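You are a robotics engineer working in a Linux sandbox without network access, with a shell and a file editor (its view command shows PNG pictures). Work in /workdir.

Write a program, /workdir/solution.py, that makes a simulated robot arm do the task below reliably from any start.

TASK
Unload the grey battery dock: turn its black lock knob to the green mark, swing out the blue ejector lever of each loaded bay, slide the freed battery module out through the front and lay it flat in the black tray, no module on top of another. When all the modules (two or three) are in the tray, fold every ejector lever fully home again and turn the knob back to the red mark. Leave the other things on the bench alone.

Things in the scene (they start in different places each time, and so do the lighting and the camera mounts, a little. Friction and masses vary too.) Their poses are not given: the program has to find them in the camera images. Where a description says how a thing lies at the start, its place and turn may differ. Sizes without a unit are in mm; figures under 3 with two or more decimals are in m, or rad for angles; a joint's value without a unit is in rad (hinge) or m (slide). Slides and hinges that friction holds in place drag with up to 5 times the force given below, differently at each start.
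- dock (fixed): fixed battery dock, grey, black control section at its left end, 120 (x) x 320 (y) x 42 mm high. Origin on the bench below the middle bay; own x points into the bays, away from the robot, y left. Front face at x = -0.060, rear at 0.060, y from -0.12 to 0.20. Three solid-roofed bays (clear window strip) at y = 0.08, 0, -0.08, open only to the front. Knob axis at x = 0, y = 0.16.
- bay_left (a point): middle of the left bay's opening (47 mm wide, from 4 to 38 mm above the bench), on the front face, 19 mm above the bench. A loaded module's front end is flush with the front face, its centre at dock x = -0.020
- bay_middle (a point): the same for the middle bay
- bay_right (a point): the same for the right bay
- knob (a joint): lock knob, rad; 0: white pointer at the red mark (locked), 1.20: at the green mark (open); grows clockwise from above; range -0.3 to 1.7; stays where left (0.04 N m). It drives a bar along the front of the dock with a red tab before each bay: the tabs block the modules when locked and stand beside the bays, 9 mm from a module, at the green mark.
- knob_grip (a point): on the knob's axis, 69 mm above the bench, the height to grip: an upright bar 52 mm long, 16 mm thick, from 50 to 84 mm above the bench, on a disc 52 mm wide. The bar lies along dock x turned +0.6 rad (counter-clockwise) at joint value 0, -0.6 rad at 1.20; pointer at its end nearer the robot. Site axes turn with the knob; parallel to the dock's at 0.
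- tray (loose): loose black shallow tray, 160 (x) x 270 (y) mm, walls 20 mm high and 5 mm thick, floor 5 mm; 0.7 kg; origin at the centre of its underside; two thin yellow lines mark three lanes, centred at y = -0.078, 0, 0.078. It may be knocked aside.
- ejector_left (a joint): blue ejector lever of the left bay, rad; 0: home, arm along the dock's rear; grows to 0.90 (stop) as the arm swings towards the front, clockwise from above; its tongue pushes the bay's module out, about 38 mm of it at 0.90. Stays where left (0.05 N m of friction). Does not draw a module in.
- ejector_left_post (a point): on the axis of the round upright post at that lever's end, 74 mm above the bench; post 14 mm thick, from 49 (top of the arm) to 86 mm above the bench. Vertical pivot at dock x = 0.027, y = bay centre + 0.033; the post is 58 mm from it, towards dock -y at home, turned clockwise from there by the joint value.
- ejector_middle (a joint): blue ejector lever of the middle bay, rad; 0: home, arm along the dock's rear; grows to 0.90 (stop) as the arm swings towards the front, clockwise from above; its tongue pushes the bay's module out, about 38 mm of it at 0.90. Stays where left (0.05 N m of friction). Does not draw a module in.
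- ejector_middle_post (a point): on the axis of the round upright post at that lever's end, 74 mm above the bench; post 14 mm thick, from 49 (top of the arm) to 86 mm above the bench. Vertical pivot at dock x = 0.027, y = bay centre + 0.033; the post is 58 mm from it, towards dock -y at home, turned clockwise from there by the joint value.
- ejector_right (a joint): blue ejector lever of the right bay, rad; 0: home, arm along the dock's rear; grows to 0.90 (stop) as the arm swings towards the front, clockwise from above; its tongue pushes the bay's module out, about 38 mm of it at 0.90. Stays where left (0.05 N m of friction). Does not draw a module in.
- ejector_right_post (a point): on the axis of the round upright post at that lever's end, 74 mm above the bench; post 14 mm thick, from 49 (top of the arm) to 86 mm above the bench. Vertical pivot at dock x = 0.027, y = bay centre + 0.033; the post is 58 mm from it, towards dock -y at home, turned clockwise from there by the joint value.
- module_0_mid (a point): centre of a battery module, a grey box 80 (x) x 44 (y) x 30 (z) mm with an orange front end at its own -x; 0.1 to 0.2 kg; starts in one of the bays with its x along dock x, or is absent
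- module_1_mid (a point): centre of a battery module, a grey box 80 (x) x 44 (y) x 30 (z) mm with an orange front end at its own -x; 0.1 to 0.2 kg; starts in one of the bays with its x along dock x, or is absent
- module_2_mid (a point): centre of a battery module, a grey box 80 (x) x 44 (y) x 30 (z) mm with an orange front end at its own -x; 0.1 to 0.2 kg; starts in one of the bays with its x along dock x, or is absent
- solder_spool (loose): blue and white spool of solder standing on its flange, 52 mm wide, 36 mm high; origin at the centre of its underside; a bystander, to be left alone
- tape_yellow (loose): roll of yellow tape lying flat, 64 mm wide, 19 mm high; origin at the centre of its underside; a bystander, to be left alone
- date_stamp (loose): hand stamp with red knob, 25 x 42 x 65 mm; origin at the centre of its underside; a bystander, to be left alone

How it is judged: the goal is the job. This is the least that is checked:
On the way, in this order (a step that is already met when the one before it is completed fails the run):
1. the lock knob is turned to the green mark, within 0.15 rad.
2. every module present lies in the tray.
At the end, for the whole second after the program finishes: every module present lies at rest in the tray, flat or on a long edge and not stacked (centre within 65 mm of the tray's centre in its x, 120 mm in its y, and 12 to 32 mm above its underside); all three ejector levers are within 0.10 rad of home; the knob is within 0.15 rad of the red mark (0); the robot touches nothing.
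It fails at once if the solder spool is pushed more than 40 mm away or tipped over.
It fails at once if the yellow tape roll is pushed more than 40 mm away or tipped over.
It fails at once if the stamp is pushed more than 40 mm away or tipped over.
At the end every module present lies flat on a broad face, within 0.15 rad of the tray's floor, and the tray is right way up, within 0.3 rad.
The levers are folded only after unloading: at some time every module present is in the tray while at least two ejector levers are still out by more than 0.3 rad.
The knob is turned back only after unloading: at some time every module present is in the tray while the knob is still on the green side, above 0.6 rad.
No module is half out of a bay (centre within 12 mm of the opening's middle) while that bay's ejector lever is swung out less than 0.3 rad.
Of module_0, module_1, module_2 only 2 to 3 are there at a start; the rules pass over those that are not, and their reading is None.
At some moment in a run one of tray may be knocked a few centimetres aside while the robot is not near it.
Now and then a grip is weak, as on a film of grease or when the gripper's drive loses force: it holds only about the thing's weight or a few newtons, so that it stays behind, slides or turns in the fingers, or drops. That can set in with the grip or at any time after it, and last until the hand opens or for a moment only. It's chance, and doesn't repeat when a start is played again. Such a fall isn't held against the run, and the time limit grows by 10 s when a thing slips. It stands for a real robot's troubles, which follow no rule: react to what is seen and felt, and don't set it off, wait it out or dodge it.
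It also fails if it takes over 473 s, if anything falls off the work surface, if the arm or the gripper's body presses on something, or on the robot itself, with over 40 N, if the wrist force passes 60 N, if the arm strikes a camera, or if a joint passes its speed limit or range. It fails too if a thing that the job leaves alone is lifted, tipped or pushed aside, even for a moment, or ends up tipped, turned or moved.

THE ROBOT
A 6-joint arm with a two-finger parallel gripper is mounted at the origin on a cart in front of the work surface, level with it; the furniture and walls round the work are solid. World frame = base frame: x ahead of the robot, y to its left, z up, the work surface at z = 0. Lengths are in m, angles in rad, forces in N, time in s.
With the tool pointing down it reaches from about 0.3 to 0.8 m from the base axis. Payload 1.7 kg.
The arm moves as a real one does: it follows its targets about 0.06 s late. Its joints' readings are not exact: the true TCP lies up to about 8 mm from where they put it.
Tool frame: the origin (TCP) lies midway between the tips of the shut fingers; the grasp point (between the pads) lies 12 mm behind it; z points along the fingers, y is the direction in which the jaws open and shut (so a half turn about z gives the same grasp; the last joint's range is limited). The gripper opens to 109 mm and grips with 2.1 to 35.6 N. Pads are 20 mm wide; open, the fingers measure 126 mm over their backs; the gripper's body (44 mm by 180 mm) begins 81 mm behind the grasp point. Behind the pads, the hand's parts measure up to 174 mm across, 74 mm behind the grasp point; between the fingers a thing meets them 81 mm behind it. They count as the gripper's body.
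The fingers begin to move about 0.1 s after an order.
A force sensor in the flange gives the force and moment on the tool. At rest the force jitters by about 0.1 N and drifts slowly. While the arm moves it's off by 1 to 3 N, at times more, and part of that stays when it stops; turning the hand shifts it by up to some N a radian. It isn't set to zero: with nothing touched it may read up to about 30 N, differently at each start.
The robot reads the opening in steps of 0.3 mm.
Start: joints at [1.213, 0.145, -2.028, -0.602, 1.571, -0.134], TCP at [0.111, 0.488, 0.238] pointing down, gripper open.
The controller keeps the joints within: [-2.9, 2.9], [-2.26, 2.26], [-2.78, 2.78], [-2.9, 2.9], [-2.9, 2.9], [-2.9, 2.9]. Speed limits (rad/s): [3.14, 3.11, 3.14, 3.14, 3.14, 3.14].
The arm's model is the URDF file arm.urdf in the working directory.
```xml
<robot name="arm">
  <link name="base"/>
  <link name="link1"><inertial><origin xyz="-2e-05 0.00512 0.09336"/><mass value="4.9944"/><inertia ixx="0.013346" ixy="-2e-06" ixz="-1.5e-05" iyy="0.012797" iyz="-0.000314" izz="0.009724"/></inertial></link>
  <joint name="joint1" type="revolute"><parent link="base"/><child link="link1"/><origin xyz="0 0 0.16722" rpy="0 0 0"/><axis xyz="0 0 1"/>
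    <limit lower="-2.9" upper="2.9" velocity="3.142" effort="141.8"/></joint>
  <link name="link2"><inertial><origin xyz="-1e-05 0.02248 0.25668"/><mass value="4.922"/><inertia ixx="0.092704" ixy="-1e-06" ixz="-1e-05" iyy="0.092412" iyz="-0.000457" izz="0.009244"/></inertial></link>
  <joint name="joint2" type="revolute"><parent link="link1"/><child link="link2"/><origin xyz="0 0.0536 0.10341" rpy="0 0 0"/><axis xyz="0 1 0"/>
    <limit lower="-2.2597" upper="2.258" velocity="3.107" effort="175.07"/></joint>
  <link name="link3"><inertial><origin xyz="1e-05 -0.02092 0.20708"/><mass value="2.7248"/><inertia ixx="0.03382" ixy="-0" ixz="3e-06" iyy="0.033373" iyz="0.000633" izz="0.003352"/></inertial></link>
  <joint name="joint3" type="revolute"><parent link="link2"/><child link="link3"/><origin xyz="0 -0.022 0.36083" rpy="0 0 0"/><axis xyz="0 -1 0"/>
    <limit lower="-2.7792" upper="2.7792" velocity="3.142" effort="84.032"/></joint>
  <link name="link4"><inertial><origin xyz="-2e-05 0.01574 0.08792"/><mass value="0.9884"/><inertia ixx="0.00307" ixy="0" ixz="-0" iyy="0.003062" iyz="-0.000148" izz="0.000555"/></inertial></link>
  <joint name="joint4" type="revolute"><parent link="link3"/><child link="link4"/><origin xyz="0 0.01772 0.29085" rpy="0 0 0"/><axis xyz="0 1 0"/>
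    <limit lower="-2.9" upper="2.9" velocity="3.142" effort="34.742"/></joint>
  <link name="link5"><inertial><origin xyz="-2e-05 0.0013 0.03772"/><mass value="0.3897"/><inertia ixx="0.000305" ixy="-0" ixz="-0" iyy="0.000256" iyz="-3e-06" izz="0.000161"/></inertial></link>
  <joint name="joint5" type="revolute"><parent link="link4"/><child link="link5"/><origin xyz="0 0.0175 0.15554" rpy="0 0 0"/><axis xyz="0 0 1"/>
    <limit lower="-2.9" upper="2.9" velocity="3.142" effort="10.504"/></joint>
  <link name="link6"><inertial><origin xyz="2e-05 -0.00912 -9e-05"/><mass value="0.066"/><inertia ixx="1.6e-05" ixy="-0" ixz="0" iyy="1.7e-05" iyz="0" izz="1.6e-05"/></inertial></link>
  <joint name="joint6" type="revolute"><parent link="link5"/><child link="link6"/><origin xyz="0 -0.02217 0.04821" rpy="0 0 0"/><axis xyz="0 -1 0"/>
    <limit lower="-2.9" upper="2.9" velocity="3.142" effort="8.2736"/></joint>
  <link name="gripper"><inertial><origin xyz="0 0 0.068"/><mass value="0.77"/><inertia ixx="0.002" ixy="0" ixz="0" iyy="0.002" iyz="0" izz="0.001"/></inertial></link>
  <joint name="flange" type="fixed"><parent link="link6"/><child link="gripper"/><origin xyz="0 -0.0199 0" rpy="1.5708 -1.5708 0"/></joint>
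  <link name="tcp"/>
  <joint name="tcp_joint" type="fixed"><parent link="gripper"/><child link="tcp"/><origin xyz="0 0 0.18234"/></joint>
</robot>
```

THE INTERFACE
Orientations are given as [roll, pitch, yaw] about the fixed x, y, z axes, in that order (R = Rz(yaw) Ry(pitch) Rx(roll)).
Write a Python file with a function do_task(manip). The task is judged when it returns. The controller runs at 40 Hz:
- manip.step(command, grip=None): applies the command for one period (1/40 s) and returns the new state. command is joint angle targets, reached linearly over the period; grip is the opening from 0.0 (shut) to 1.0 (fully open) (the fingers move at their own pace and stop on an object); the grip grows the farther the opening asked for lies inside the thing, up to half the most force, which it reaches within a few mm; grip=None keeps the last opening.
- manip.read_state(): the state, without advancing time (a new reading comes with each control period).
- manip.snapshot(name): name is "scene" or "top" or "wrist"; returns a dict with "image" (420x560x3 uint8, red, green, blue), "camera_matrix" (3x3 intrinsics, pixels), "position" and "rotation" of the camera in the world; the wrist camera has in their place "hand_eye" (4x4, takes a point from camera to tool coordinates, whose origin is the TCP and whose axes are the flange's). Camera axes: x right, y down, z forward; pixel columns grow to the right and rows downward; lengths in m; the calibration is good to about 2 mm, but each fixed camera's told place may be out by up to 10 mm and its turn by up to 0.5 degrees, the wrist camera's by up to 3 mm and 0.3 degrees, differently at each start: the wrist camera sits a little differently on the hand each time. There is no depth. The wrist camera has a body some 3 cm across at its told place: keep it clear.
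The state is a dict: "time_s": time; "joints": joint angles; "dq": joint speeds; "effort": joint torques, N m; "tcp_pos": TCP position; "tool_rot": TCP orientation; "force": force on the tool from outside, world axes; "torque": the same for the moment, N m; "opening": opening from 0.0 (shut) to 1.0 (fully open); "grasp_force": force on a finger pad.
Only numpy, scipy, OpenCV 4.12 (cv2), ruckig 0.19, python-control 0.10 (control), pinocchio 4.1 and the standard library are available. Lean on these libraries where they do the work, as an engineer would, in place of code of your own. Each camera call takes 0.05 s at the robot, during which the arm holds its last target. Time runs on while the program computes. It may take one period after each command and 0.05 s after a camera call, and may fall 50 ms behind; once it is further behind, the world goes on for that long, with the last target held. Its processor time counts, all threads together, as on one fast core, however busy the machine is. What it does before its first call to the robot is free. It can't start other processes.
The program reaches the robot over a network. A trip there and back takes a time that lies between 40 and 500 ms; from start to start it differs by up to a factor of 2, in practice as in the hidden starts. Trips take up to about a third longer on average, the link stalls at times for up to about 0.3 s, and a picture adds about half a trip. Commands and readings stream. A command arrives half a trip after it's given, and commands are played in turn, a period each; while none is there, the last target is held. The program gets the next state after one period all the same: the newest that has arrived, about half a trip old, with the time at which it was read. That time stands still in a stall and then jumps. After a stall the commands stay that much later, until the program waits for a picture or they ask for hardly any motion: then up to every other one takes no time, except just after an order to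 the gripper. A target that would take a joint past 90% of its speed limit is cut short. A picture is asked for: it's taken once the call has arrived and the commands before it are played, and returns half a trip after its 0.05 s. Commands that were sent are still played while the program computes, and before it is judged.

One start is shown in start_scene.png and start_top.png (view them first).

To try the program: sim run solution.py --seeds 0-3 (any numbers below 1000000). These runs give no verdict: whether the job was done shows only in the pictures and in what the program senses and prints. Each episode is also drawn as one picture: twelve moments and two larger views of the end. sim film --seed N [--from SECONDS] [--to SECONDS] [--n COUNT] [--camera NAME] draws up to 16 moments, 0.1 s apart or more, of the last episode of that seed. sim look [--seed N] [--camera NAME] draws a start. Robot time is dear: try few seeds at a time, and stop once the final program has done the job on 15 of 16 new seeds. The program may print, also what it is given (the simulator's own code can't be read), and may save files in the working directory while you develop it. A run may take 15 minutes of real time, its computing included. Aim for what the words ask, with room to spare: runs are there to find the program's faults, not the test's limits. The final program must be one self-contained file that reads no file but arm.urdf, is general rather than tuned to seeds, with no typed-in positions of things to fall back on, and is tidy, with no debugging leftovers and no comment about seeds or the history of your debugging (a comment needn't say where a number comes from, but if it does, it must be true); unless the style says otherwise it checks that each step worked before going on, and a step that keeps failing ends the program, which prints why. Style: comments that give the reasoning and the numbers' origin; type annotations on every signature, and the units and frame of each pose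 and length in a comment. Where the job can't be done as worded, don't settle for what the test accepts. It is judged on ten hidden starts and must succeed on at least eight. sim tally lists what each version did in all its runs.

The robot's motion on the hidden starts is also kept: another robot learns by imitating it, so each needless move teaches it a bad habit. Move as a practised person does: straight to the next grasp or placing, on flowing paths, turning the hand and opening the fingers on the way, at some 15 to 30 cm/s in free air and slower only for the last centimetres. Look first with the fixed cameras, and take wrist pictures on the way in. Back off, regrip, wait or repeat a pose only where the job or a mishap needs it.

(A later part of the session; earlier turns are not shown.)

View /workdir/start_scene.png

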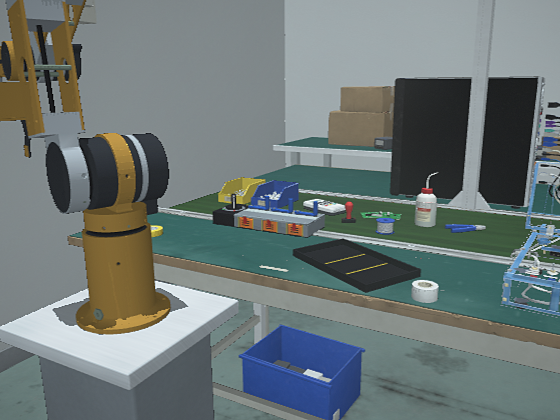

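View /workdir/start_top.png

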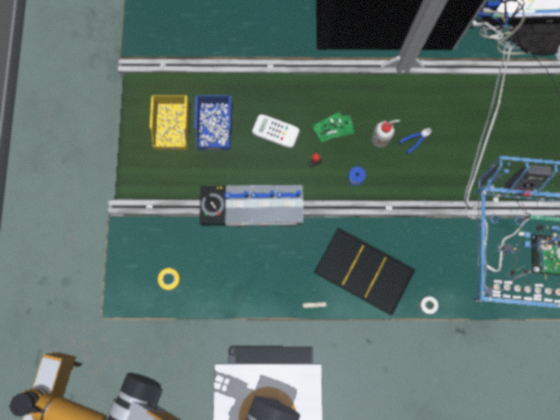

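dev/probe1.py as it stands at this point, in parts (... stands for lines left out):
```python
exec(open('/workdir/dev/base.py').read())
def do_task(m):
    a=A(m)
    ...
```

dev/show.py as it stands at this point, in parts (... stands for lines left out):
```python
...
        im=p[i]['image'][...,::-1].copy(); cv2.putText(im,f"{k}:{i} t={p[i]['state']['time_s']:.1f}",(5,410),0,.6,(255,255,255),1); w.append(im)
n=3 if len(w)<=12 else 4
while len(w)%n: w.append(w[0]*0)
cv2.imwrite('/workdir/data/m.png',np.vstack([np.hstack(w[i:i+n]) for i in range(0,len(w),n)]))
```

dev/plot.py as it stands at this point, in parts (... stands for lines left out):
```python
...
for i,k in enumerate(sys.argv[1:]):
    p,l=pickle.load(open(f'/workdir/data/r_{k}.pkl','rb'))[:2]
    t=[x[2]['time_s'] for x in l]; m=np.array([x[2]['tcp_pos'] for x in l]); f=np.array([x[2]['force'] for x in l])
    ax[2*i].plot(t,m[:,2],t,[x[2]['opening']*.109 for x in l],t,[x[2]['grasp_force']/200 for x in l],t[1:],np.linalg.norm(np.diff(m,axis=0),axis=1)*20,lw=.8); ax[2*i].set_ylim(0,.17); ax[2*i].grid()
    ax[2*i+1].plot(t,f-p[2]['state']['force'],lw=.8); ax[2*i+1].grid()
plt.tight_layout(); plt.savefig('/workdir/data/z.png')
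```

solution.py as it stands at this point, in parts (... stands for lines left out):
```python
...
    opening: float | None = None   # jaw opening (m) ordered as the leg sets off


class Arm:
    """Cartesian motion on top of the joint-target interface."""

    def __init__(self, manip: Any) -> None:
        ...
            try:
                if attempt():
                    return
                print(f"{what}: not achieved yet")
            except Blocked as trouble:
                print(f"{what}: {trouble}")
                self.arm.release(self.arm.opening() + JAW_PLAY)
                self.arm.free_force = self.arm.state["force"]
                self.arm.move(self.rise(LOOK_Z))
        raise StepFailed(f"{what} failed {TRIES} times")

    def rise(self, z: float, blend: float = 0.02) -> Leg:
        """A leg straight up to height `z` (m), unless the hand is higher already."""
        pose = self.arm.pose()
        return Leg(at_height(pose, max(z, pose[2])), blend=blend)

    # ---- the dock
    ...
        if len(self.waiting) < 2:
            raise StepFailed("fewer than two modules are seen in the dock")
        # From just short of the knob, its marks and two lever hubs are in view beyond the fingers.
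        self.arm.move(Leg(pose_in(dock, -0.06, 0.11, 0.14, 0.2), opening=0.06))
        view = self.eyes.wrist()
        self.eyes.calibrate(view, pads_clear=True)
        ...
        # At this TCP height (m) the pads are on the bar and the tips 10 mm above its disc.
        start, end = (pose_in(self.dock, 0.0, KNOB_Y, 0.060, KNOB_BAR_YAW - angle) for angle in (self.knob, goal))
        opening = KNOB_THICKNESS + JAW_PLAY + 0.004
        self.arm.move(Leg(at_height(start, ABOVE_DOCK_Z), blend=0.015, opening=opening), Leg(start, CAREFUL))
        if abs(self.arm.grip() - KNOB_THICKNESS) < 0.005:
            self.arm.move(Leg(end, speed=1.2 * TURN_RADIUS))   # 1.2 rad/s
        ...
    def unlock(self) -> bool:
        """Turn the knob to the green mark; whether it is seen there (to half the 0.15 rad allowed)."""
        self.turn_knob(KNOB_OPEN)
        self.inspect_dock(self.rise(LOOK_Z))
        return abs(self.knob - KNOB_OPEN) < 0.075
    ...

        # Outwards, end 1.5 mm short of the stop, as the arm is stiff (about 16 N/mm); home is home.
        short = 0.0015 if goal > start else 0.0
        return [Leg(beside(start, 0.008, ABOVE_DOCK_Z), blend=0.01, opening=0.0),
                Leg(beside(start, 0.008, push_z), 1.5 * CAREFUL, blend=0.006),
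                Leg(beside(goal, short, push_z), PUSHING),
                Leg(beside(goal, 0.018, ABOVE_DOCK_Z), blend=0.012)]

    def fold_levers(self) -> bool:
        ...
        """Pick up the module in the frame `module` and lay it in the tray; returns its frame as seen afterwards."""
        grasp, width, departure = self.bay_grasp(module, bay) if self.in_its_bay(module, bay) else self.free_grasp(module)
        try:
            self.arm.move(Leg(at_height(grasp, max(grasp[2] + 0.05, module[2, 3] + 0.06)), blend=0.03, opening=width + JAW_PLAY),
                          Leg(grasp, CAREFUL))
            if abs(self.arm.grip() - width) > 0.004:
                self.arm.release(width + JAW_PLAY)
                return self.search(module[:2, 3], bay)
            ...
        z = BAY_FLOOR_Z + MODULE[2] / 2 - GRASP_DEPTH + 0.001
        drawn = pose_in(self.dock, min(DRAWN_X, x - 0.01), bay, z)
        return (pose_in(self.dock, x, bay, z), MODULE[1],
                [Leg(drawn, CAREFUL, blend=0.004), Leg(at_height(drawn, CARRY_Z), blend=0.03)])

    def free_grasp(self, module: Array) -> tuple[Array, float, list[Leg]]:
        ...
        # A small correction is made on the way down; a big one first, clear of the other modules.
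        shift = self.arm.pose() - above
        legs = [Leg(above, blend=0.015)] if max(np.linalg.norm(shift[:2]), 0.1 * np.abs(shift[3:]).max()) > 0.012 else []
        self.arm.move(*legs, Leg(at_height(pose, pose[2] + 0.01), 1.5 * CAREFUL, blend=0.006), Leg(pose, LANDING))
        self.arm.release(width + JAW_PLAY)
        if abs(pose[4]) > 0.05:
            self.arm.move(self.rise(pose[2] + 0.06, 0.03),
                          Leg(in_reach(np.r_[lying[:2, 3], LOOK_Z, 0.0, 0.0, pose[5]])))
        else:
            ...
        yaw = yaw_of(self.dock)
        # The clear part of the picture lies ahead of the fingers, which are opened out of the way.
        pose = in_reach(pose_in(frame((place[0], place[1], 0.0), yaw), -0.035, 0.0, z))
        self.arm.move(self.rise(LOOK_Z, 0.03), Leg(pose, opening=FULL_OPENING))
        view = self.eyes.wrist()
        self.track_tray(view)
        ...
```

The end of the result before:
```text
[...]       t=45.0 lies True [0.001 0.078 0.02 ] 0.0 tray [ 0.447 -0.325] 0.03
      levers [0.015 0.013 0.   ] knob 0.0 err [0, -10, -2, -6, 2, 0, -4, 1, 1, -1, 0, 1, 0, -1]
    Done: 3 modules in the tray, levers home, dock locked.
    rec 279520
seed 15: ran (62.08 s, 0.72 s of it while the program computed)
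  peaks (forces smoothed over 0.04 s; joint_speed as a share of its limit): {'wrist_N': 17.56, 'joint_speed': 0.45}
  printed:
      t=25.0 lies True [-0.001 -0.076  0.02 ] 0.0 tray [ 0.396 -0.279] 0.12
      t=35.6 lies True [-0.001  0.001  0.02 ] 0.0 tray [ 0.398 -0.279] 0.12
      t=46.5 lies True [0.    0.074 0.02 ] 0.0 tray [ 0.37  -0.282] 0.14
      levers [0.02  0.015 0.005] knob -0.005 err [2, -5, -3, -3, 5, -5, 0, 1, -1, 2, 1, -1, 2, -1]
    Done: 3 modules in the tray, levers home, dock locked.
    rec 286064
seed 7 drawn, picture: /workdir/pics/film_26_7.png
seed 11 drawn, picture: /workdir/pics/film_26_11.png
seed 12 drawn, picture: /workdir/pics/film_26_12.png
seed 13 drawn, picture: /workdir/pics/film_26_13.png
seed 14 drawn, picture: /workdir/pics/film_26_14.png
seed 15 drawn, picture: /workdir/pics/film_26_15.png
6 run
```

```bash
cd /workdir; sed -i 's/,t\[1:\],np.linalg.norm(np.diff(m,axis=0),axis=1)\*20//' dev/plot.py; python3 dev/plot.py 279097 279520; python3 - <<'E'
import pickle,numpy as np
exec(open('dev/base.py').read())
import matplotlib; matplotlib.use('Agg'); import matplotlib.pyplot as plt
p,l,_=pickle.load(open('data/r_279520.pkl','rb')); c=np.array([fk(x[0])[:3,3] for x in l])
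fig=plt.figure(figsize=(18,12)); a=fig.add_subplot(221); a.plot(-c[:,1],c[:,0],'.-',ms=2,lw=.5); a.axis('equal'); a=fig.add_subplot(222); a.plot(-c[:,1],c[:,2],'.-',ms=2,lw=.5)
a=fig.add_subplot(212); a.plot(np.linalg.norm(np.diff(c,axis=0),axis=1)*40); [a.axvline(x['tick'],c='r',lw=.5) for x in p]; plt.tight_layout(); plt.savefig('data/m.png')
E
```

View /workdir/data/z.png

View /workdir/data/m.png

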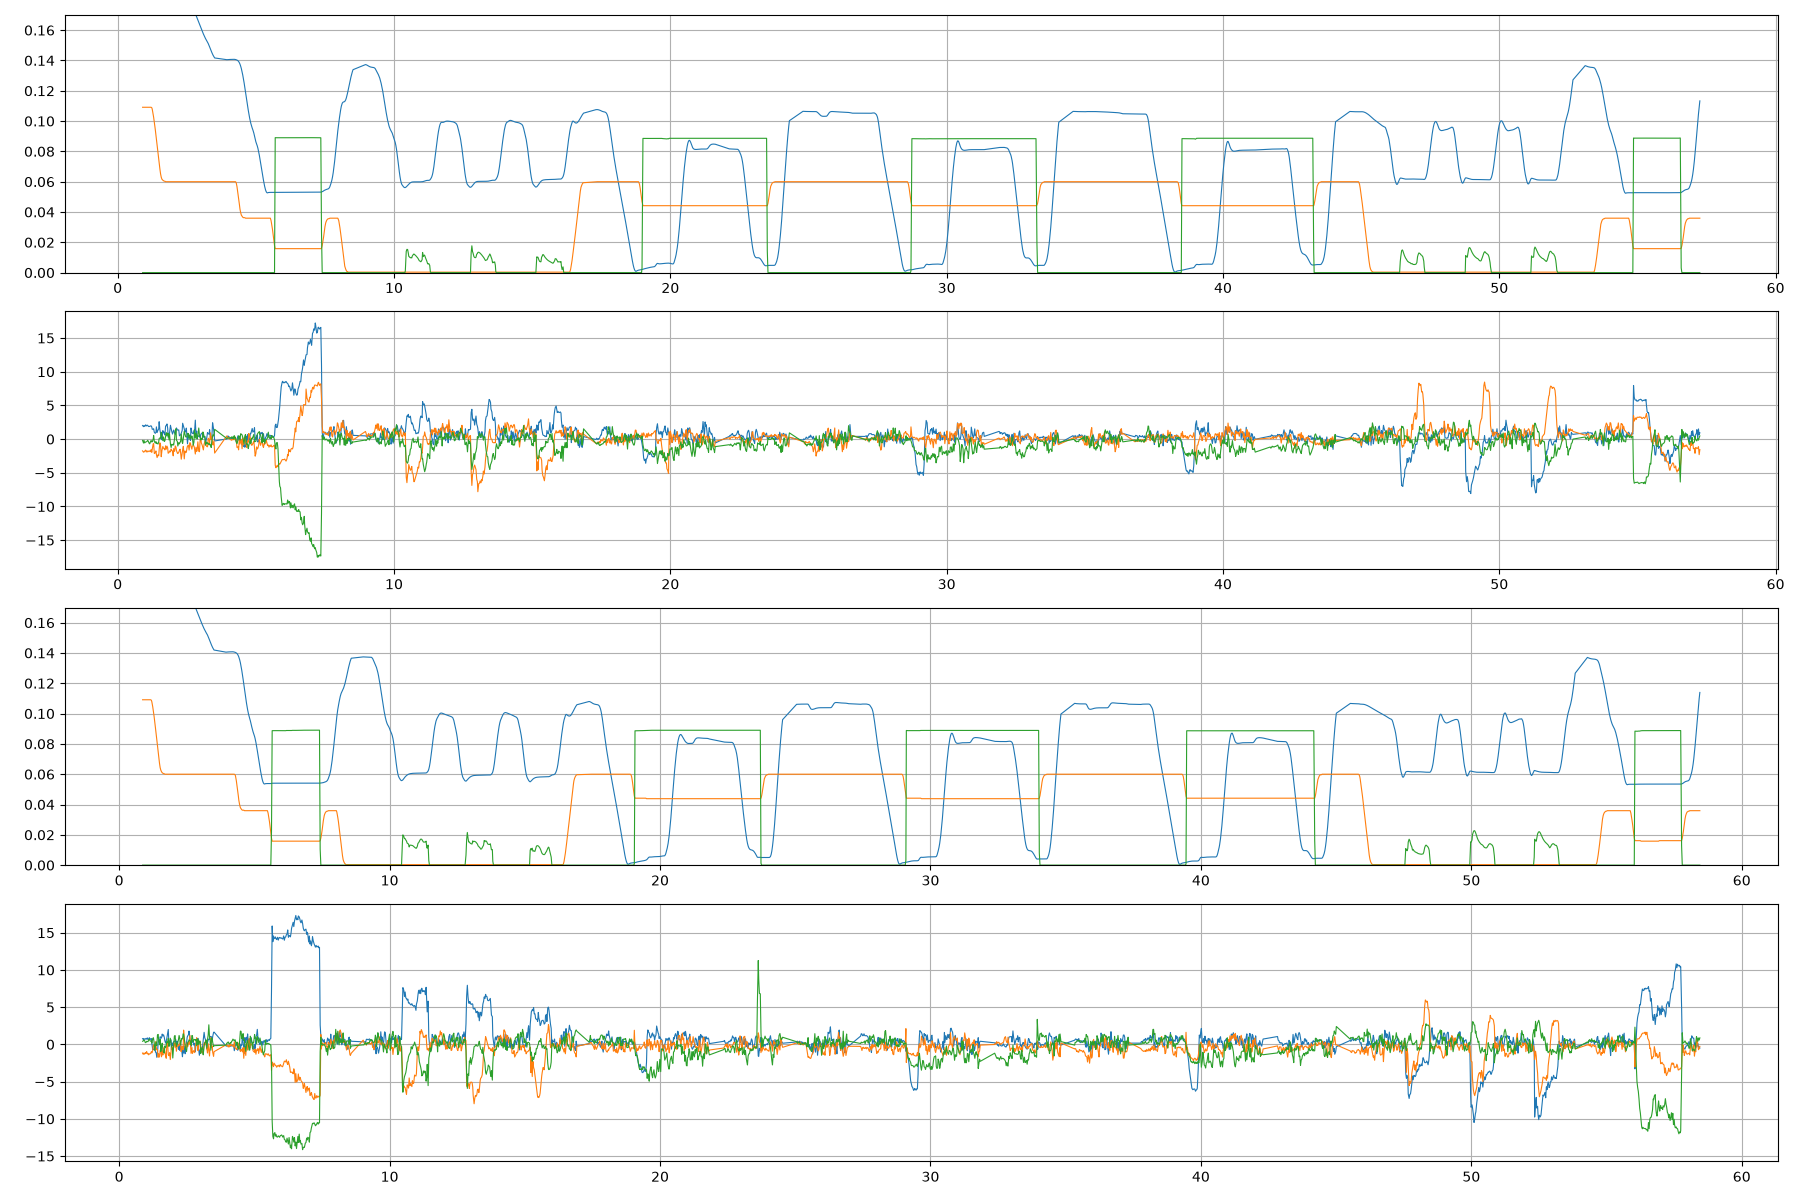

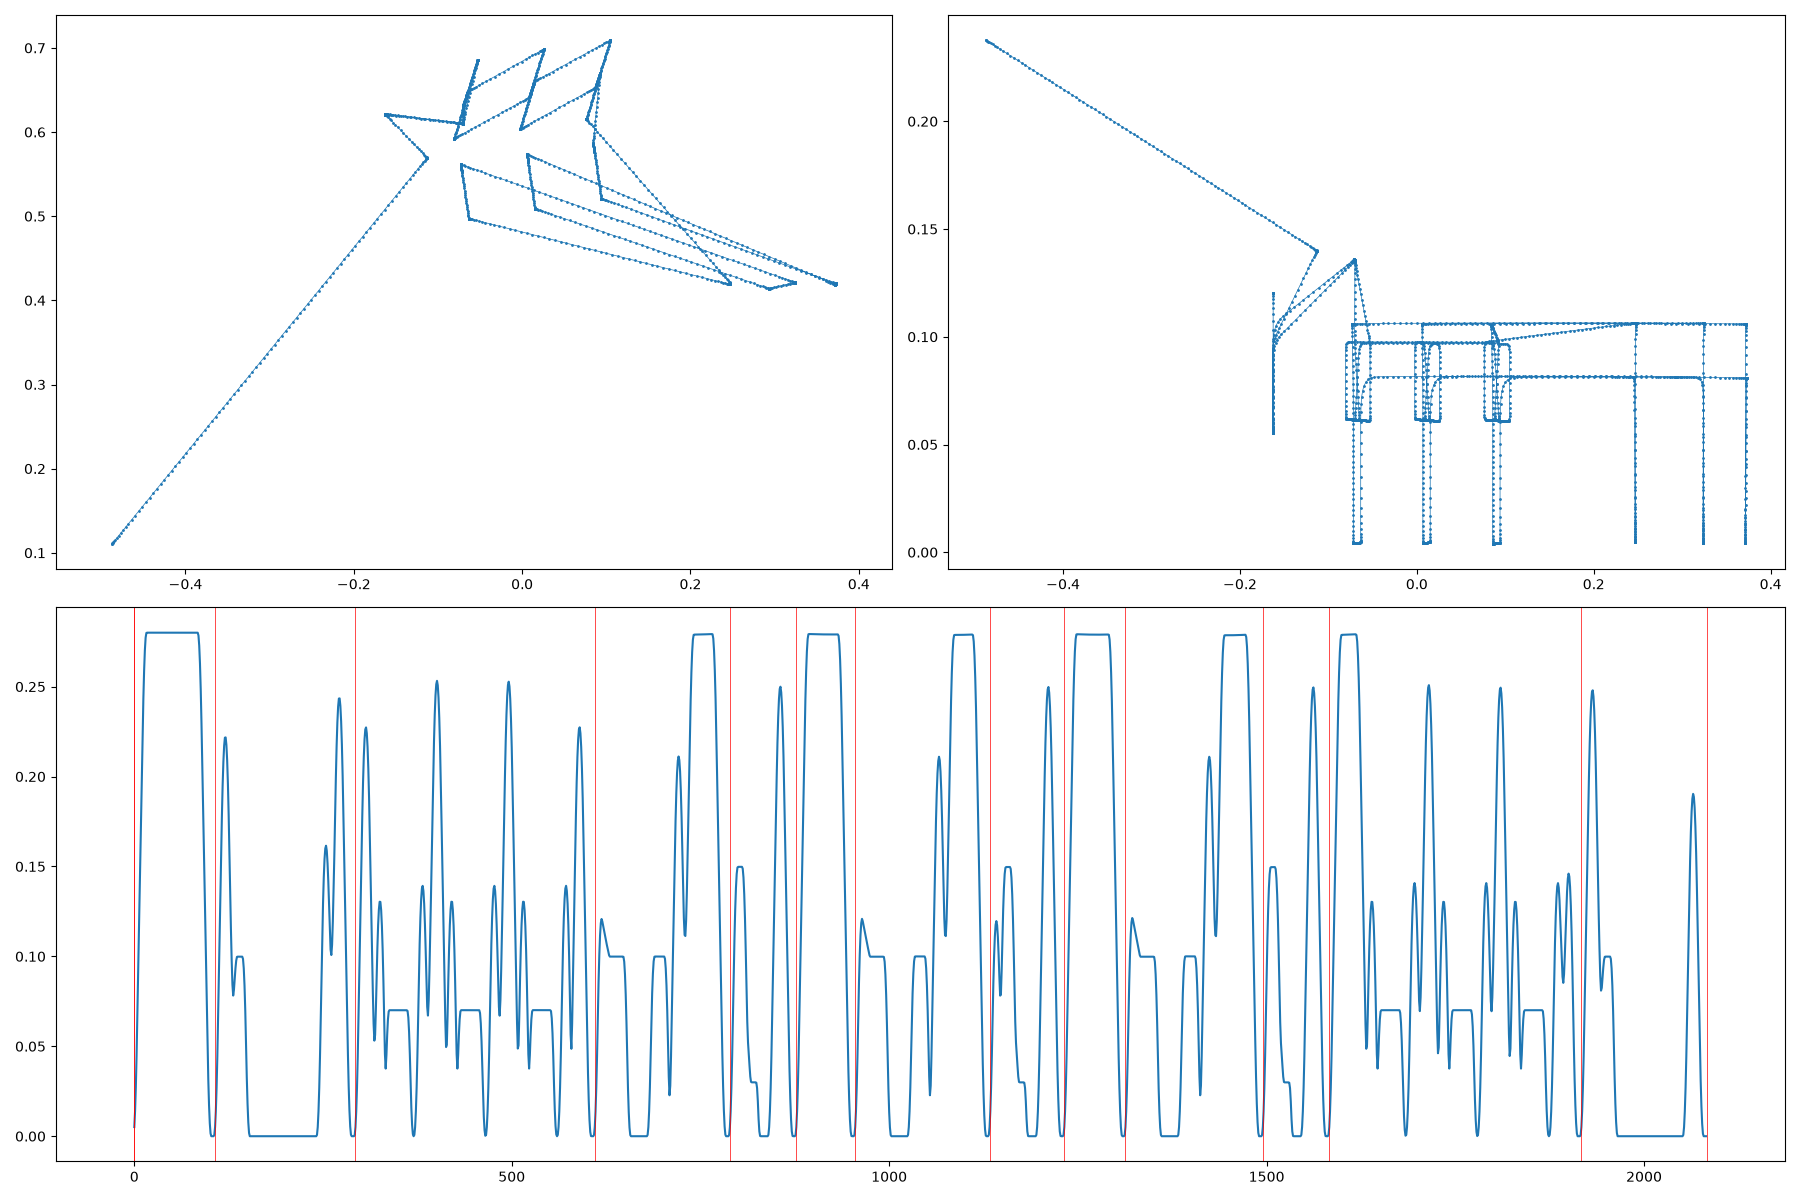

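```bash
cd /workdir; python3 - <<'E'
s=open('solution.py').read()
def rep(a,b,n=1):
    global s
    assert s.count(a)==n,a
    s=s.replace(a,b)
rep('''class Arm:
''','''def descent(pose: Array) -> list[Leg]:
    """Legs straight down to a world pose.

    The servos run some 3 mm past the end of a move at CAREFUL speed and then pull back, which
    would strain against anything gripped or landed on; so the last 8 mm are slow.
    """
    return [Leg(at_height(pose, pose[2] + 0.008), 1.5 * CAREFUL, blend=0.006), Leg(pose, LANDING)]


class Arm:
''')
rep("blend=0.015, opening=opening), Leg(start, CAREFUL))","blend=0.03, opening=opening), *descent(start))")
rep('''            self.arm.move(Leg(at_height(grasp, max(grasp[2] + 0.05, module[2, 3] + 0.06)), blend=0.03, opening=width + JAW_PLAY),
                          Leg(grasp, CAREFUL))
''','''            # The hand is lined up with the module by the time its tips are 20 mm above it.
            above = at_height(grasp, apply(module, corners(MODULE))[:, 2].max() + 0.035)
            self.arm.move(Leg(above, blend=0.02, opening=width + JAW_PLAY), *descent(grasp))
''')
rep("            # The hand is lined up with the module by the time its tips are 20 mm above it.\n","            # Line up 35 mm above the module, which leaves room to round the corner.\n")
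rep("Leg(at_height(pose, pose[2] + 0.01), 1.5 * CAREFUL, blend=0.006), Leg(pose, LANDING))","*descent(pose))")
rep("ABOVE_DOCK_Z), blend=0.01, opening=0.0)","ABOVE_DOCK_Z), blend=0.03, opening=0.0)")
rep("ABOVE_DOCK_Z), blend=0.012)","ABOVE_DOCK_Z), blend=0.02)")
rep("Leg(at_height(drawn, CARRY_Z), blend=0.03)","Leg(at_height(drawn, CARRY_Z), blend=0.04)")
rep("pose_in(dock, -0.06, 0.11, 0.14, 0.2)","pose_in(dock, -0.065, 0.135, 0.14, 0.25)")
rep('''    def rise(self, z: float, blend: float = 0.02) -> Leg:''','''    def rise(self, z: float) -> Leg:''')
rep("max(z, pose[2])), blend=blend)","max(z, pose[2])), blend=0.025)")
rep("self.rise(pose[2] + 0.06, 0.03)","self.rise(pose[2] + 0.06)"); rep("self.rise(LOOK_Z, 0.03)","self.rise(LOOK_Z)")
rep('print(f"{what}: not achieved yet")','print(f"{what.capitalize()}: not achieved yet.")'); rep('print(f"{what}: {trouble}")','print(f"{what.capitalize()}: {trouble}.")')
open('solution.py','w').write(s)
E
awk 'length>120{print FILENAME": "FNR": "length}' solution.py; sed -n '/^class Job/,$p' solution.py
```

```bash
cd /workdir; cat solution.py dev/rec.py > dev/run.py; sim run dev/run.py --seeds 16-19
```

```text
solution.py: 598: 127
solution.py: 677: 126
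solution.py: 699: 122
solution.py: 814: 130
solution.py: 954: 121
solution.py: 968: 123
solution.py: 1003: 126
solution.py: 1007: 122
solution.py: 1031: 122
solution.py: 1050: 124
solution.py: 1078: 123
solution.py: 1133: 124
solution.py: 1148: 121
solution.py: 1167: 122
solution.py: 1191: 122
solution.py: 1201: 127
class Job:
    """The steps of the task, each checked and repeated if need be."""

    def __init__(self, manip: Any) -> None:
        self.arm = Arm(manip)
        self.eyes = Eyes(self.arm)
        self.tray = np.eye(4)                   # frame
        self.knob = KNOB_LOCKED                 # joint values (rad) as last seen
        self.levers = dict.fromkeys(BAYS, 0.0)
        self.waiting: list[float] = []          # dock y (m) of the bays not yet begun
        self.stowed: list[Array] = []           # frames of the modules put away, in the tray

    @property
    def dock(self) -> Array:
        """The dock's frame as best known."""
        return self.eyes.dock

    def run(self) -> None:
        """The whole task."""
        self.survey()
        self.insist("unlocking the dock", self.unlock)
        # The levers go from the knob's end, where the hand is.  The modules go from the tray's end,
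        # so that none is carried over another that stands out of its bay.
        approach = [leg for bay in self.waiting for leg in self.lever_stroke(bay, LEVER_STOP)]
        self.waiting.sort(key=lambda bay: abs(bay - within(self.dock, self.tray)[1, 3]))
        while self.waiting:
            self.unload(self.waiting.pop(0), approach)
            approach = []
        self.insist("folding the levers", self.fold_levers)
        self.insist("locking the dock", self.lock)
        print(f"Done: {len(self.stowed)} modules in the tray, levers home, dock locked.")

    def insist(self, what: str, attempt: Callable[[], bool]) -> None:
        """Repeat `attempt` until it reports success."""
        for _ in range(TRIES):
            try:
                if attempt():
                    return
                print(f"{what.capitalize()}: not achieved yet.")
            except Blocked as trouble:
                print(f"{what.capitalize()}: {trouble}.")
                self.arm.release(self.arm.opening() + JAW_PLAY)
                self.arm.free_force = self.arm.state["force"]
                self.arm.move(self.rise(LOOK_Z))
        raise StepFailed(f"{what} failed {TRIES} times")

    def rise(self, z: float) -> Leg:
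        """A leg straight up to height `z` (m), unless the hand is higher already."""
        pose = self.arm.pose()
        return Leg(at_height(pose, max(z, pose[2])), blend=0.025)

    # ---- the dock

    def survey(self) -> None:
        """Find dock, tray and loaded bays with the fixed cameras, then the dock exactly on the way to the knob."""
        top = self.eyes.fixed("top")
        # The search covers the arm's reach ahead of the base.  A true match scores about 2.
        dock, dock_score = locate(top, DOCK_LOOK, (0.55, 0.0), 0.35, np.arange(-10, 11) * 0.1, 0.006)
        tray, tray_score = locate(top, TRAY_LOOK, (0.55, 0.0), 0.5, np.arange(-16, 16) * 0.1, 0.006)
        if min(dock_score, tray_score) < 1.2:
            raise StepFailed(f"the top camera does not find the {'dock' if dock_score < tray_score else 'tray'}")
        self.eyes.rough_dock = self.eyes.dock = dock
        self.waiting = loaded_bays(self.eyes.fixed("scene"), dock)
        if len(self.waiting) < 2:
            raise StepFailed("fewer than two modules are seen in the dock")
        # From just short of the knob, its marks and two lever hubs are in view beyond the fingers.
        self.arm.move(Leg(pose_in(dock, -0.065, 0.135, 0.14, 0.25), opening=0.06))
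        view = self.eyes.wrist()
        self.eyes.calibrate(view, pads_clear=True)
        self.knob = knob_angle(view, self.dock)
        # The top camera is out by about the same shift at the tray as at the dock.
        self.tray = frame(self.dock[:3, 3] - dock[:3, 3]) @ tray

    def inspect_dock(self, *approach: Leg) -> None:
        """Pass on to above the left lever, ready to push, and read the knob and all the levers."""
        self.arm.move(*approach, Leg(pose_in(self.dock, -0.025, 0.07, 0.14, PUSH_YAW), opening=0.0))
        view = self.eyes.wrist()
        self.eyes.calibrate(view, pads_clear=False)
        self.knob = knob_angle(view, self.dock)
        self.levers = {bay: lever_angle(view, self.dock, bay) for bay in BAYS}

    def turn_knob(self, goal: float) -> None:
        """Grip the knob's bar, turn it to the joint value `goal` (rad) and let go."""
        # At this TCP height (m) the pads are on the bar and the tips 10 mm above its disc.
        start, end = (pose_in(self.dock, 0.0, KNOB_Y, 0.060, KNOB_BAR_YAW - angle) for angle in (self.knob, goal))
        opening = KNOB_THICKNESS + JAW_PLAY + 0.004
        self.arm.move(Leg(at_height(start, ABOVE_DOCK_Z), blend=0.03, opening=opening), *descent(start))
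        if abs(self.arm.grip() - KNOB_THICKNESS) < 0.005:
            self.arm.move(Leg(end, speed=1.2 * TURN_RADIUS))   # 1.2 rad/s
        self.arm.release(opening)

    def unlock(self) -> bool:
        """Turn the knob to the green mark; whether it is seen there (to half the 0.15 rad allowed)."""
        self.turn_knob(KNOB_OPEN)
        self.inspect_dock(self.rise(LOOK_Z))
        return abs(self.knob - KNOB_OPEN) < 0.075

    def lock(self) -> bool:
        """Turn the knob to the red mark; whether it is seen there, between the fingers as they rise."""
        self.turn_knob(KNOB_LOCKED)
        self.arm.move(self.rise(0.125))
        view = self.eyes.wrist()
        self.eyes.calibrate(view, pads_clear=False)
        self.knob = knob_angle(view, self.dock)
        return abs(self.knob - KNOB_LOCKED) < 0.075

    def lever_stroke(self, bay: float, goal: float) -> list[Leg]:
        """Legs that swing the lever at dock y `bay` to `goal` (rad) with the side of the shut fingers.

        A push leaves the post free to find its own arc.  The fingers run along the chord, 3 mm
        outside it, so the post wanders 3 mm each way on their 17 mm wide face.
        """
        start = self.levers[bay]
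        behind = np.sign(goal - start) * np.array([np.cos(PUSH_YAW), np.sin(PUSH_YAW)])
        outward = 0.003 * np.array([np.sin(PUSH_YAW), -np.cos(PUSH_YAW)])
        push_z = POST_TOP_Z - 0.020   # the tips pass 17 mm above the levers' arms

        def beside(angle: float, gap: float, z: float) -> Array:
            """World pose at height `z` (m) with the fingers `gap` m behind the post at `angle` (rad)."""
            x, y = post_position(bay, angle) + outward + behind * (POST_RADIUS + FINGER_HALF_WIDTH + gap)
            return pose_in(self.dock, x, y, z, PUSH_YAW)

        # Outwards, end 1.5 mm short of the stop, as the arm is stiff (about 16 N/mm); home is home.
        short = 0.0015 if goal > start else 0.0
        return [Leg(beside(start, 0.008, ABOVE_DOCK_Z), blend=0.03, opening=0.0),
                Leg(beside(start, 0.008, push_z), 1.5 * CAREFUL, blend=0.006),
                Leg(beside(goal, short, push_z), PUSHING),
                Leg(beside(goal, 0.018, ABOVE_DOCK_Z), blend=0.02)]

    def fold_levers(self) -> bool:
        """Push home the levers that are out, ending at the knob's end; whether all are seen home."""
        home = 0.06   # rad: twice what a picture may be out by, well inside the 0.10 allowed
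        self.inspect_dock(*(leg for bay in BAYS[::-1] if self.levers[bay] > home for leg in self.lever_stroke(bay, 0.0)))
        return max(self.levers.values()) <= home

    # ---- the modules

    def others(self) -> list[Array]:
        """Frames of all modules but the one being moved."""
        return ([module_in_bay(self.dock, bay, EJECTED) for bay in self.waiting]
                + [self.tray @ module for module in self.stowed])

    def finder(self, view: View) -> ModuleFinder:
        """A finder for the module being moved, blind to the dock's roof and to the other modules."""
        box, size = dock_box(self.dock)
        roof = apply(box, corners(size)[1::2])
        return ModuleFinder(view, self.tray, [roof, *(apply(module, corners(MODULE + 0.008)) for module in self.others())])

    def unload(self, bay: float, approach: list[Leg]) -> None:
        """Take the module of the bay at dock y `bay` to the tray; `approach` are legs to run first."""
        module: Array | None = None   # its frame as last seen; None until the lever has freed it

        def attempt() -> bool:
            """One go from wherever the module is now; whether it is then seen lying well in the tray."""
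            nonlocal module
            if module is None:
                legs, approach[:] = approach[:], []
                module = self.find_ejected(bay, legs)
                if module is None:
                    approach[:] = self.lever_stroke(bay, LEVER_STOP)
                    return False
            module = self.transfer(module, bay)
            return self.lies_well(module)

        self.insist(f"unloading the bay at dock y = {bay:+.2f}", attempt)
        self.stowed.append(within(self.tray, module))

    def find_ejected(self, bay: float, approach: Sequence[Leg]) -> Array | None:
        """Look from above the bay at dock y `bay`: the frame of its module, if that stands out far enough to grip."""
        self.arm.move(*approach, Leg(pose_in(self.dock, FRONT_X - 0.012, bay, LOOK_Z), opening=MODULE[1] + JAW_PLAY))
        view = self.eyes.wrist()
        self.eyes.calibrate(view, pads_clear=False)
        self.levers[bay] = lever_angle(view, self.dock, bay)
        finder = self.finder(view)
        module = finder.in_bay(self.dock, bay, 0.06)
        ready = self.levers[bay] > LEVER_STOP - 0.15 and finder.confirms(module, 0.5)
        return module if ready else None

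    def in_its_bay(self, module: Array, bay: float) -> bool:
        """Whether a module in the frame `module` still reaches into the bay at dock y `bay`."""
        local = within(self.dock, module)
        return bool(local[0, 0] > 0.98 and abs(local[1, 3] - bay) < 0.01 and local[0, 3] + MODULE[0] / 2 > LOCK_BAR_X - 0.004)

    def transfer(self, module: Array, bay: float) -> Array:
        """Pick up the module in the frame `module` and lay it in the tray; returns its frame as seen afterwards."""
        grasp, width, departure = self.bay_grasp(module, bay) if self.in_its_bay(module, bay) else self.free_grasp(module)
        try:
            # Line up 35 mm above the module, which leaves room to round the corner.
            above = at_height(grasp, apply(module, corners(MODULE))[:, 2].max() + 0.035)
            self.arm.move(Leg(above, blend=0.02, opening=width + JAW_PLAY), *descent(grasp))
            if abs(self.arm.grip() - width) > 0.004:
                self.arm.release(width + JAW_PLAY)
                return self.search(module[:2, 3], bay)
            # The jaws centre the module and square it up to themselves.
            held = within(self.arm.tool(), module)
            axis = held[:3, np.argmax(np.abs(held[1, :3]))]
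            held[:3, :3] = pin.Quaternion.FromTwoVectors(axis, np.sign(axis[1]) * np.eye(3)[1]).matrix() @ held[:3, :3]
            held[1, 3] = 0.0
            lost_at = self.arm.move(*departure, *self.carry(departure[-1].pose, held), holding=width)
            if lost_at is not None:
                print("The module slipped out of the fingers.")
                return self.search((lost_at @ held)[:2, 3], bay)
            return self.lay_down(held, width, bay)
        except Blocked as trouble:
            print(f"Letting go of the module: {trouble}.")
            self.arm.release(width + JAW_PLAY)
            return self.search(self.arm.pose()[:2], bay)

    def bay_grasp(self, module: Array, bay: float) -> tuple[Array, float, list[Leg]]:
        """For a module standing out of its bay: the grasp pose, the width gripped (m), the legs that draw and lift it."""
        centre = within(self.dock, module)[0, 3]
        # As near its centre as the lock bar allows, with 4 mm to spare; pads level with its sides.
        x = min(centre, LOCK_BAR_X - FINGER_HALF_WIDTH - 0.004)
        z = BAY_FLOOR_Z + MODULE[2] / 2 - GRASP_DEPTH + 0.001
        drawn = pose_in(self.dock, min(DRAWN_X, x - 0.01), bay, z)
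        return (pose_in(self.dock, x, bay, z), MODULE[1],
                [Leg(drawn, CAREFUL, blend=0.004), Leg(at_height(drawn, CARRY_Z), blend=0.04)])

    def free_grasp(self, module: Array) -> tuple[Array, float, list[Leg]]:
        """For a fallen module: the upright grasp pose with most room, the width gripped (m), the leg that lifts it."""
        obstacles = [dock_box(self.dock), *tray_walls(self.tray), *((other, MODULE) for other in self.others())]
        upright = int(np.argmax(np.abs(module[2, :3])))
        options = []
        # Never across its thickness: turning about the jaws' axis must be able to lay it flat.
        for across in {0, 1} - {upright}:
            along = 3 - across - upright
            yaw = nearest_turn(np.arctan2(module[1, across], module[0, across]) - np.pi / 2, yaw_of(self.dock))
            jaw = (MODULE[across] + JAW_PLAY) / 2
            # Tool frame, m: the open fingers' tips, with the gap that they sweep in shutting, and their thicker upper part.
            fingers = [(x, side * y, z) for x in (-FINGER_HALF_WIDTH, 0.0, FINGER_HALF_WIDTH) for side in (-1, 1)
                       for y, z in ((jaw - 0.005, 0.0), (jaw, 0.0), (jaw + 0.004, 0.0), (jaw + FINGER_THICKNESS, 0.0),
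                                    (jaw + FINGER_THICKNESS, -0.012), (jaw + 0.012, -0.028), (jaw + 0.02, -0.045))]
            slack = max(MODULE[along] / 2 - 0.014, 0.0)
            for share, depth in product((0.0, -0.5, 0.5, -1.0, 1.0), (0.026, 0.018, 0.011)):
                # `depth`: how far (m) the tips reach below the module's top.
                middle = module[:3, 3] + share * slack * module[:3, along]
                pose = np.r_[middle[:2], max(middle[2] + MODULE[upright] / 2 - depth, 0.008), 0.0, 0.0, yaw]
                room = min(gap_to_box(apply(tool_at(pose), fingers), box, size) for box, size in obstacles)
                room = min(room, float(np.linalg.norm(pose[:2])) - NEAREST_REACH + 0.006)
                # Up to 4 mm, room comes first; then a deep, central grip across the width.
                merit = min(room, 0.004) + 0.1 * depth - 0.001 * abs(share) - 0.03 * MODULE[across]
                options.append((merit, room, pose, MODULE[across]))
        _, room, pose, width = max(options, key=lambda option: option[0])
        if room < -0.003:
            raise StepFailed("a fallen module lies where the fingers cannot get at it")
        return pose, width, [Leg(at_height(pose, max(CARRY_Z, pose[2] + 0.045)), blend=0.02)]

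    def free_lanes(self, modules: Sequence[Array]) -> list[float]:
        """Tray y (m) of the lanes that `modules` (frames in the tray) leave wide enough for the open fingers."""
        need = (MODULE[1] + JAW_PLAY) / 2 + FINGER_THICKNESS + 0.005
        spans = [apply(module, corners(MODULE))[:, 1] for module in modules]
        return [lane for lane in LANES if all(span.min() > lane + need or span.max() < lane - need for span in spans)]

    def choose_lane(self) -> float:
        """Tray y (m) of the next lane: of those nearest the dock that will be needed, the farthest."""
        lanes = sorted(self.free_lanes(self.stowed),
                       key=lambda lane: np.linalg.norm(apply(self.tray, (0, lane, 0)) - apply(self.dock, (DRAWN_X, 0, 0))))
        if not lanes:
            raise StepFailed("no lane of the tray is free")
        return lanes[:len(self.waiting) + 1][-1]

    def laying_pose(self, held: Array, spot: tuple[float, float], yaw: float, swing: float,
                    lean: float) -> tuple[Array, Array]:
        """World pose that sets down a module held as `held` (frame in the tool), and the frame it then lies in.

        `spot` is the tray x, y (m) for its centre and `yaw` (rad) that of the hand.
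        `swing` (rad) is the hand's pitch at which the module would be flat, `lean` the pitch used.
        If they differ, the module is stood on the edge about which it will fall flat in the lane.
        """
        lying = tool_at(np.r_[0, 0, 0, 0, swing, yaw]) @ held
        lying[:3, 3] = apply(self.tray, (*spot, TRAY_FLOOR_Z + MODULE[2] / 2))
        leaning = apply(tool_at(np.r_[0, 0, 0, 0, lean, yaw]) @ held, corners(MODULE))
        lowest = int(np.argmin(leaning[:, 2]))
        position = apply(lying, corners(MODULE))[lowest] - leaning[lowest]
        return np.r_[position + (0.0, 0.0, 0.001), 0.0, lean, yaw], lying   # let go 1 mm up

    def laying_yaw(self, held: Array) -> float:
        """The hand's yaw (rad) that puts a module held as `held` (frame in the tool) along the lanes."""
        by_its_ends = abs(held[1, 0]) > 0.5
        return nearest_turn(yaw_of(self.tray) + by_its_ends * np.pi / 2, yaw_of(self.dock))

    def carry(self, start: Array, held: Array) -> list[Leg]:
        """Legs from the world pose `start` to above the next lane, for a module held as `held` (frame in the tool)."""
        above = np.r_[0.0, 0.0, start[2], 0.0, 0.0, self.laying_yaw(held)]
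        above[:2] = (apply(self.tray, (0.0, self.choose_lane(), 0.0)) - apply(tool_at(above), held[:3, 3]))[:2]
        above = in_reach(above)
        # Where the straight way would cut across the dock's corner, swing round it.
        first, last = apply(np.linalg.inv(self.dock), [start[:3], above[:3]])
        for end in (DOCK_Y[0] - 0.04, DOCK_Y[1] + 0.04):
            if (first[1] - end) * (last[1] - end) < 0:
                share = (end - first[1]) / (last[1] - first[1])
                if first[0] + share * (last[0] - first[0]) > DRAWN_X + 0.005:
                    corner = np.r_[apply(self.dock, (DRAWN_X, end, start[2])), (start + share * (above - start))[3:]]
                    return [Leg(corner, blend=0.06), Leg(above)]
        return [Leg(above)]

    def track_tray(self, view: View) -> None:
        """Update the tray, which may have been knocked, and the modules in it, if the picture shows enough of it."""
        yaws = yaw_of(self.tray) + np.arange(-6, 7) * 0.07
        tray, score = locate(view, TRAY_LOOK, self.tray[:2, 3], 0.09, yaws, 0.004)
        if score < 1.0:   # seen past a module in the hand it scores about 1.4
            return
        self.tray = tray
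        if self.stowed:
            finder = ModuleFinder(view, tray)
            for index, module in enumerate(self.stowed):
                seen = finder.near(tray @ module)
                if seen is not None:
                    self.stowed[index] = within(tray, seen)

    def lay_down(self, held: Array, width: float, bay: float) -> Array:
        """From above the tray, lay down the module gripped as `held` by `width` m; returns its frame as seen afterwards."""
        view = self.eyes.wrist()
        self.track_tray(view)
        if self.arm.opening() < width - 0.008:
            print("The module slipped out of the fingers.")
            return self.search((self.arm.tool() @ held)[:2, 3], bay)
        seen = self.finder(view).in_hand(self.arm.tool(), held)
        if seen is not held:
            print("The module has shifted in the fingers.")
        pose, lying = self.plan_laying(held if seen is None else seen)
        if seen is None:
            pose[2] += 0.03   # it cannot be made out, so leave room in case it hangs down
        above = at_height(pose, self.arm.pose()[2])
        # A small correction is made on the way down; a big one first, clear of the other modules.
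        shift = self.arm.pose() - above
        legs = [Leg(above, blend=0.015)] if max(np.linalg.norm(shift[:2]), 0.1 * np.abs(shift[3:]).max()) > 0.012 else []
        self.arm.move(*legs, *descent(pose))
        self.arm.release(width + JAW_PLAY)
        if abs(pose[4]) > 0.05:
            self.arm.move(self.rise(pose[2] + 0.06),
                          Leg(in_reach(np.r_[lying[:2, 3], LOOK_Z, 0.0, 0.0, pose[5]])))
        else:
            self.arm.move(self.rise(LOOK_Z))
        view = self.eyes.wrist()
        self.track_tray(view)
        finder = self.finder(view)
        found = finder.near(lying) if lying[2, 2] > 0 else None
        if found is None:
            found = finder.fallen(self.dock)
        if found is not None and np.linalg.norm(found[:2, 3] - lying[:2, 3]) < 0.04:
            return found
        return self.search((lying if found is None else found)[:2, 3], bay)

    def plan_laying(self, held: Array) -> tuple[Array, Array]:
        """The cheapest `laying_pose` for a module held as `held` (frame in the tool), leaning the hand if it is askew."""
        lane, yaw = self.choose_lane(), self.laying_yaw(held)
        swing = nearest_turn(np.arctan2(held[0, 2], held[2, 2]), 0.0)
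        # Let go on an edge, it falls flat if its centre is on that side of the edge; keep 0.2 rad in hand.
        span = MODULE[1] if abs(held[1, 0]) > 0.5 else MODULE[0]
        steepest = np.arctan2(span, MODULE[2]) - 0.2
        options = []
        # Leaning up to 0.85 rad keeps the gripper's body above the modules in the other lanes.
        # Where the lane's middle is too near the base, go up to 26 of the 35 mm along it, or turn the hand round.
        for along, turn, flat_at, limit in product((0.0, -0.013, 0.013, -0.026, 0.026), (0.0, -np.pi, np.pi),
                                                   (swing, swing - np.sign(swing) * np.pi), (0.85, 0.45)):
            lean = float(np.clip(flat_at, -limit, limit)) if abs(flat_at) > 0.02 else 0.0
            if abs(flat_at - lean) < steepest:
                cost = abs(turn) + 2 * abs(flat_at - lean) + 80 * abs(along)
                options.append((cost, ((along, lane), yaw + turn, flat_at, lean)))
        for _, option in sorted(options):
            pose, lying = self.laying_pose(held, *option)
            if self.arm.can_lower_to(pose):
                return pose, lying
        raise StepFailed("the arm cannot lay the module flat from the way it is held")

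    def search(self, spot: Array, bay: float) -> Array:
        """Frame of the module of the bay at dock y `bay`, which was last known near the world x, y `spot` (m)."""
        # First where it was lost, then more widely, along the way from its bay to the tray.
        places = [(spot, 0.15), (spot, 0.26), (self.tray[:2, 3], 0.26), (apply(self.dock, (DRAWN_X, bay, 0.0))[:2], 0.26)]
        for place, z in places:
            module = self.look_for(place, z, bay)
            if module is not None and (z > 0.2 or np.linalg.norm(module[:2, 3] - place) > 0.07):
                module = self.look_for(module[:2, 3], 0.13, bay)   # too far off to grip by
            if module is not None:
                return module
        raise StepFailed("a fallen module cannot be found")

    def look_for(self, place: Array, z: float, bay: float) -> Array | None:
        """Look at the world x, y `place` (m) from TCP height `z` (m): the frame of the module of the bay at `bay`, if seen."""
        yaw = yaw_of(self.dock)
        # The clear part of the picture lies ahead of the fingers, which are opened out of the way.
        pose = in_reach(pose_in(frame((place[0], place[1], 0.0), yaw), -0.035, 0.0, z))
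        self.arm.move(self.rise(LOOK_Z), Leg(pose, opening=FULL_OPENING))
        view = self.eyes.wrist()
        self.track_tray(view)
        finder = self.finder(view)
        fallen, in_bay = finder.fallen(self.dock), finder.in_bay(self.dock, bay, MODULE[0] + 0.01)
        if finder.confirms(in_bay, 0.6) and (fallen is None or finder.score(in_bay) > 0.9 * finder.score(fallen)):
            return in_bay
        return fallen

    def lies_well(self, module: Array) -> bool:
        """Whether a module in the frame `module` lies flat on the tray's floor and leaves lanes for the rest."""
        local = within(self.tray, module)
        # One that seems to touch a wall or another module might in truth be resting on it.
        inside = (np.abs(apply(local, corners(MODULE))[:, :2]) < TRAY[:2] / 2 - TRAY_WALL - 0.001).all()
        apart = all(gap_to_box(apply(local, SKIN), other, MODULE) > 0.001 for other in self.stowed)
        room = len(self.free_lanes([*self.stowed, local])) >= len(self.waiting)
        return bool(tilt_of(module) < 0.1 and inside and apart and room)


def do_task(manip: Any) -> None:
    """Entry point."""
    try:
        Job(manip).run()
    except (StepFailed, Blocked) as failure:
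        print(f"Stopped: {failure}.")
```

```text
seed 16: ran (60.68 s, 0.62 s of it while the program computed)
  peaks (forces smoothed over 0.04 s; joint_speed as a share of its limit): {'wrist_N': 27.42, 'joint_speed': 0.37}
  printed:
      t=24.4 lies True [-0.    -0.077  0.02 ] 0.0 tray [ 0.476 -0.313] -0.12
      t=35.0 lies True [0.    0.001 0.02 ] 0.0 tray [ 0.476 -0.312] -0.12
      t=45.5 lies True [0.008 0.078 0.02 ] 0.0 tray [ 0.476 -0.313] -0.12
      levers [0.023 0.015 0.015] knob -0.002 err [5, 11, -7, -3, 5, -3, 1, 1, 1, 0, 1, 2, 1, -1]
    Done: 3 modules in the tray, levers home, dock locked.
    rec 274881
seed 17: ran (47.01 s, 0.46 s of it while the program computed)
  peaks (forces smoothed over 0.04 s; joint_speed as a share of its limit): {'wrist_N': 25.84, 'joint_speed': 0.37}
  printed:
      t=22.6 lies True [ 0.   -0.    0.02] 0.0 tray [ 0.421 -0.297] 0.18
      t=33.5 lies True [-0.     0.077  0.02 ] 0.0 tray [ 0.401 -0.322] 0.19
      levers [ 0.008 -0.002  0.023] knob 0.008 err [13, -3, 1, -2, 6, -1, -1, 0, -2, 0, 1, 3, -1, -1]
    Done: 2 modules in the tray, levers home, dock locked.
    rec 298728
seed 18: ran (62.24 s, 0.68 s of it while the program computed)
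  peaks (forces smoothed over 0.04 s; joint_speed as a share of its limit): {'wrist_N': 23.85, 'joint_speed': 0.52}
  printed:
      t=25.2 lies True [-0.001 -0.077  0.02 ] 0.0 tray [ 0.446 -0.284] 0.37
      t=36.2 lies True [0.    0.002 0.02 ] 0.0 tray [ 0.484 -0.281] 0.36
      t=46.9 lies True [0.001 0.08  0.02 ] 0.0 tray [ 0.482 -0.282] 0.36
      levers [0.023 0.013 0.03 ] knob 0.008 err [-1, -7, -12, -4, 5, -1, -2, -1, 1, -1, 1, 1, 0, -1]
    Done: 3 modules in the tray, levers home, dock locked.
    rec 275979
seed 19: ran (62.1 s, 0.66 s of it while the program computed)
  peaks (forces smoothed over 0.04 s; joint_speed as a share of its limit): {'wrist_N': 32.14, 'joint_speed': 0.41}
  printed:
      t=25.2 lies True [-0.002 -0.077  0.02 ] 0.0 tray [ 0.528 -0.3  ] 0.0
      t=36.1 lies True [-0.001 -0.     0.02 ] 0.0 tray [ 0.529 -0.299] 0.0
      t=46.9 lies True [-0.001  0.078  0.02 ] 0.0 tray [ 0.529 -0.299] -0.0
      levers [0.03 0.01 0.02] knob 0.003 err [-4, -11, 2, -5, 4, 0, 1, 0, 0, 1, 0, 1, -1, -1]
    Done: 3 modules in the tray, levers home, dock locked.
    rec 287375
seed 16 drawn, picture: /workdir/pics/film_30_16.png
seed 17 drawn, picture: /workdir/pics/film_30_17.png
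seed 18 drawn, picture: /workdir/pics/film_30_18.png
seed 19 drawn, picture: /workdir/pics/film_30_19.png
4 run
```

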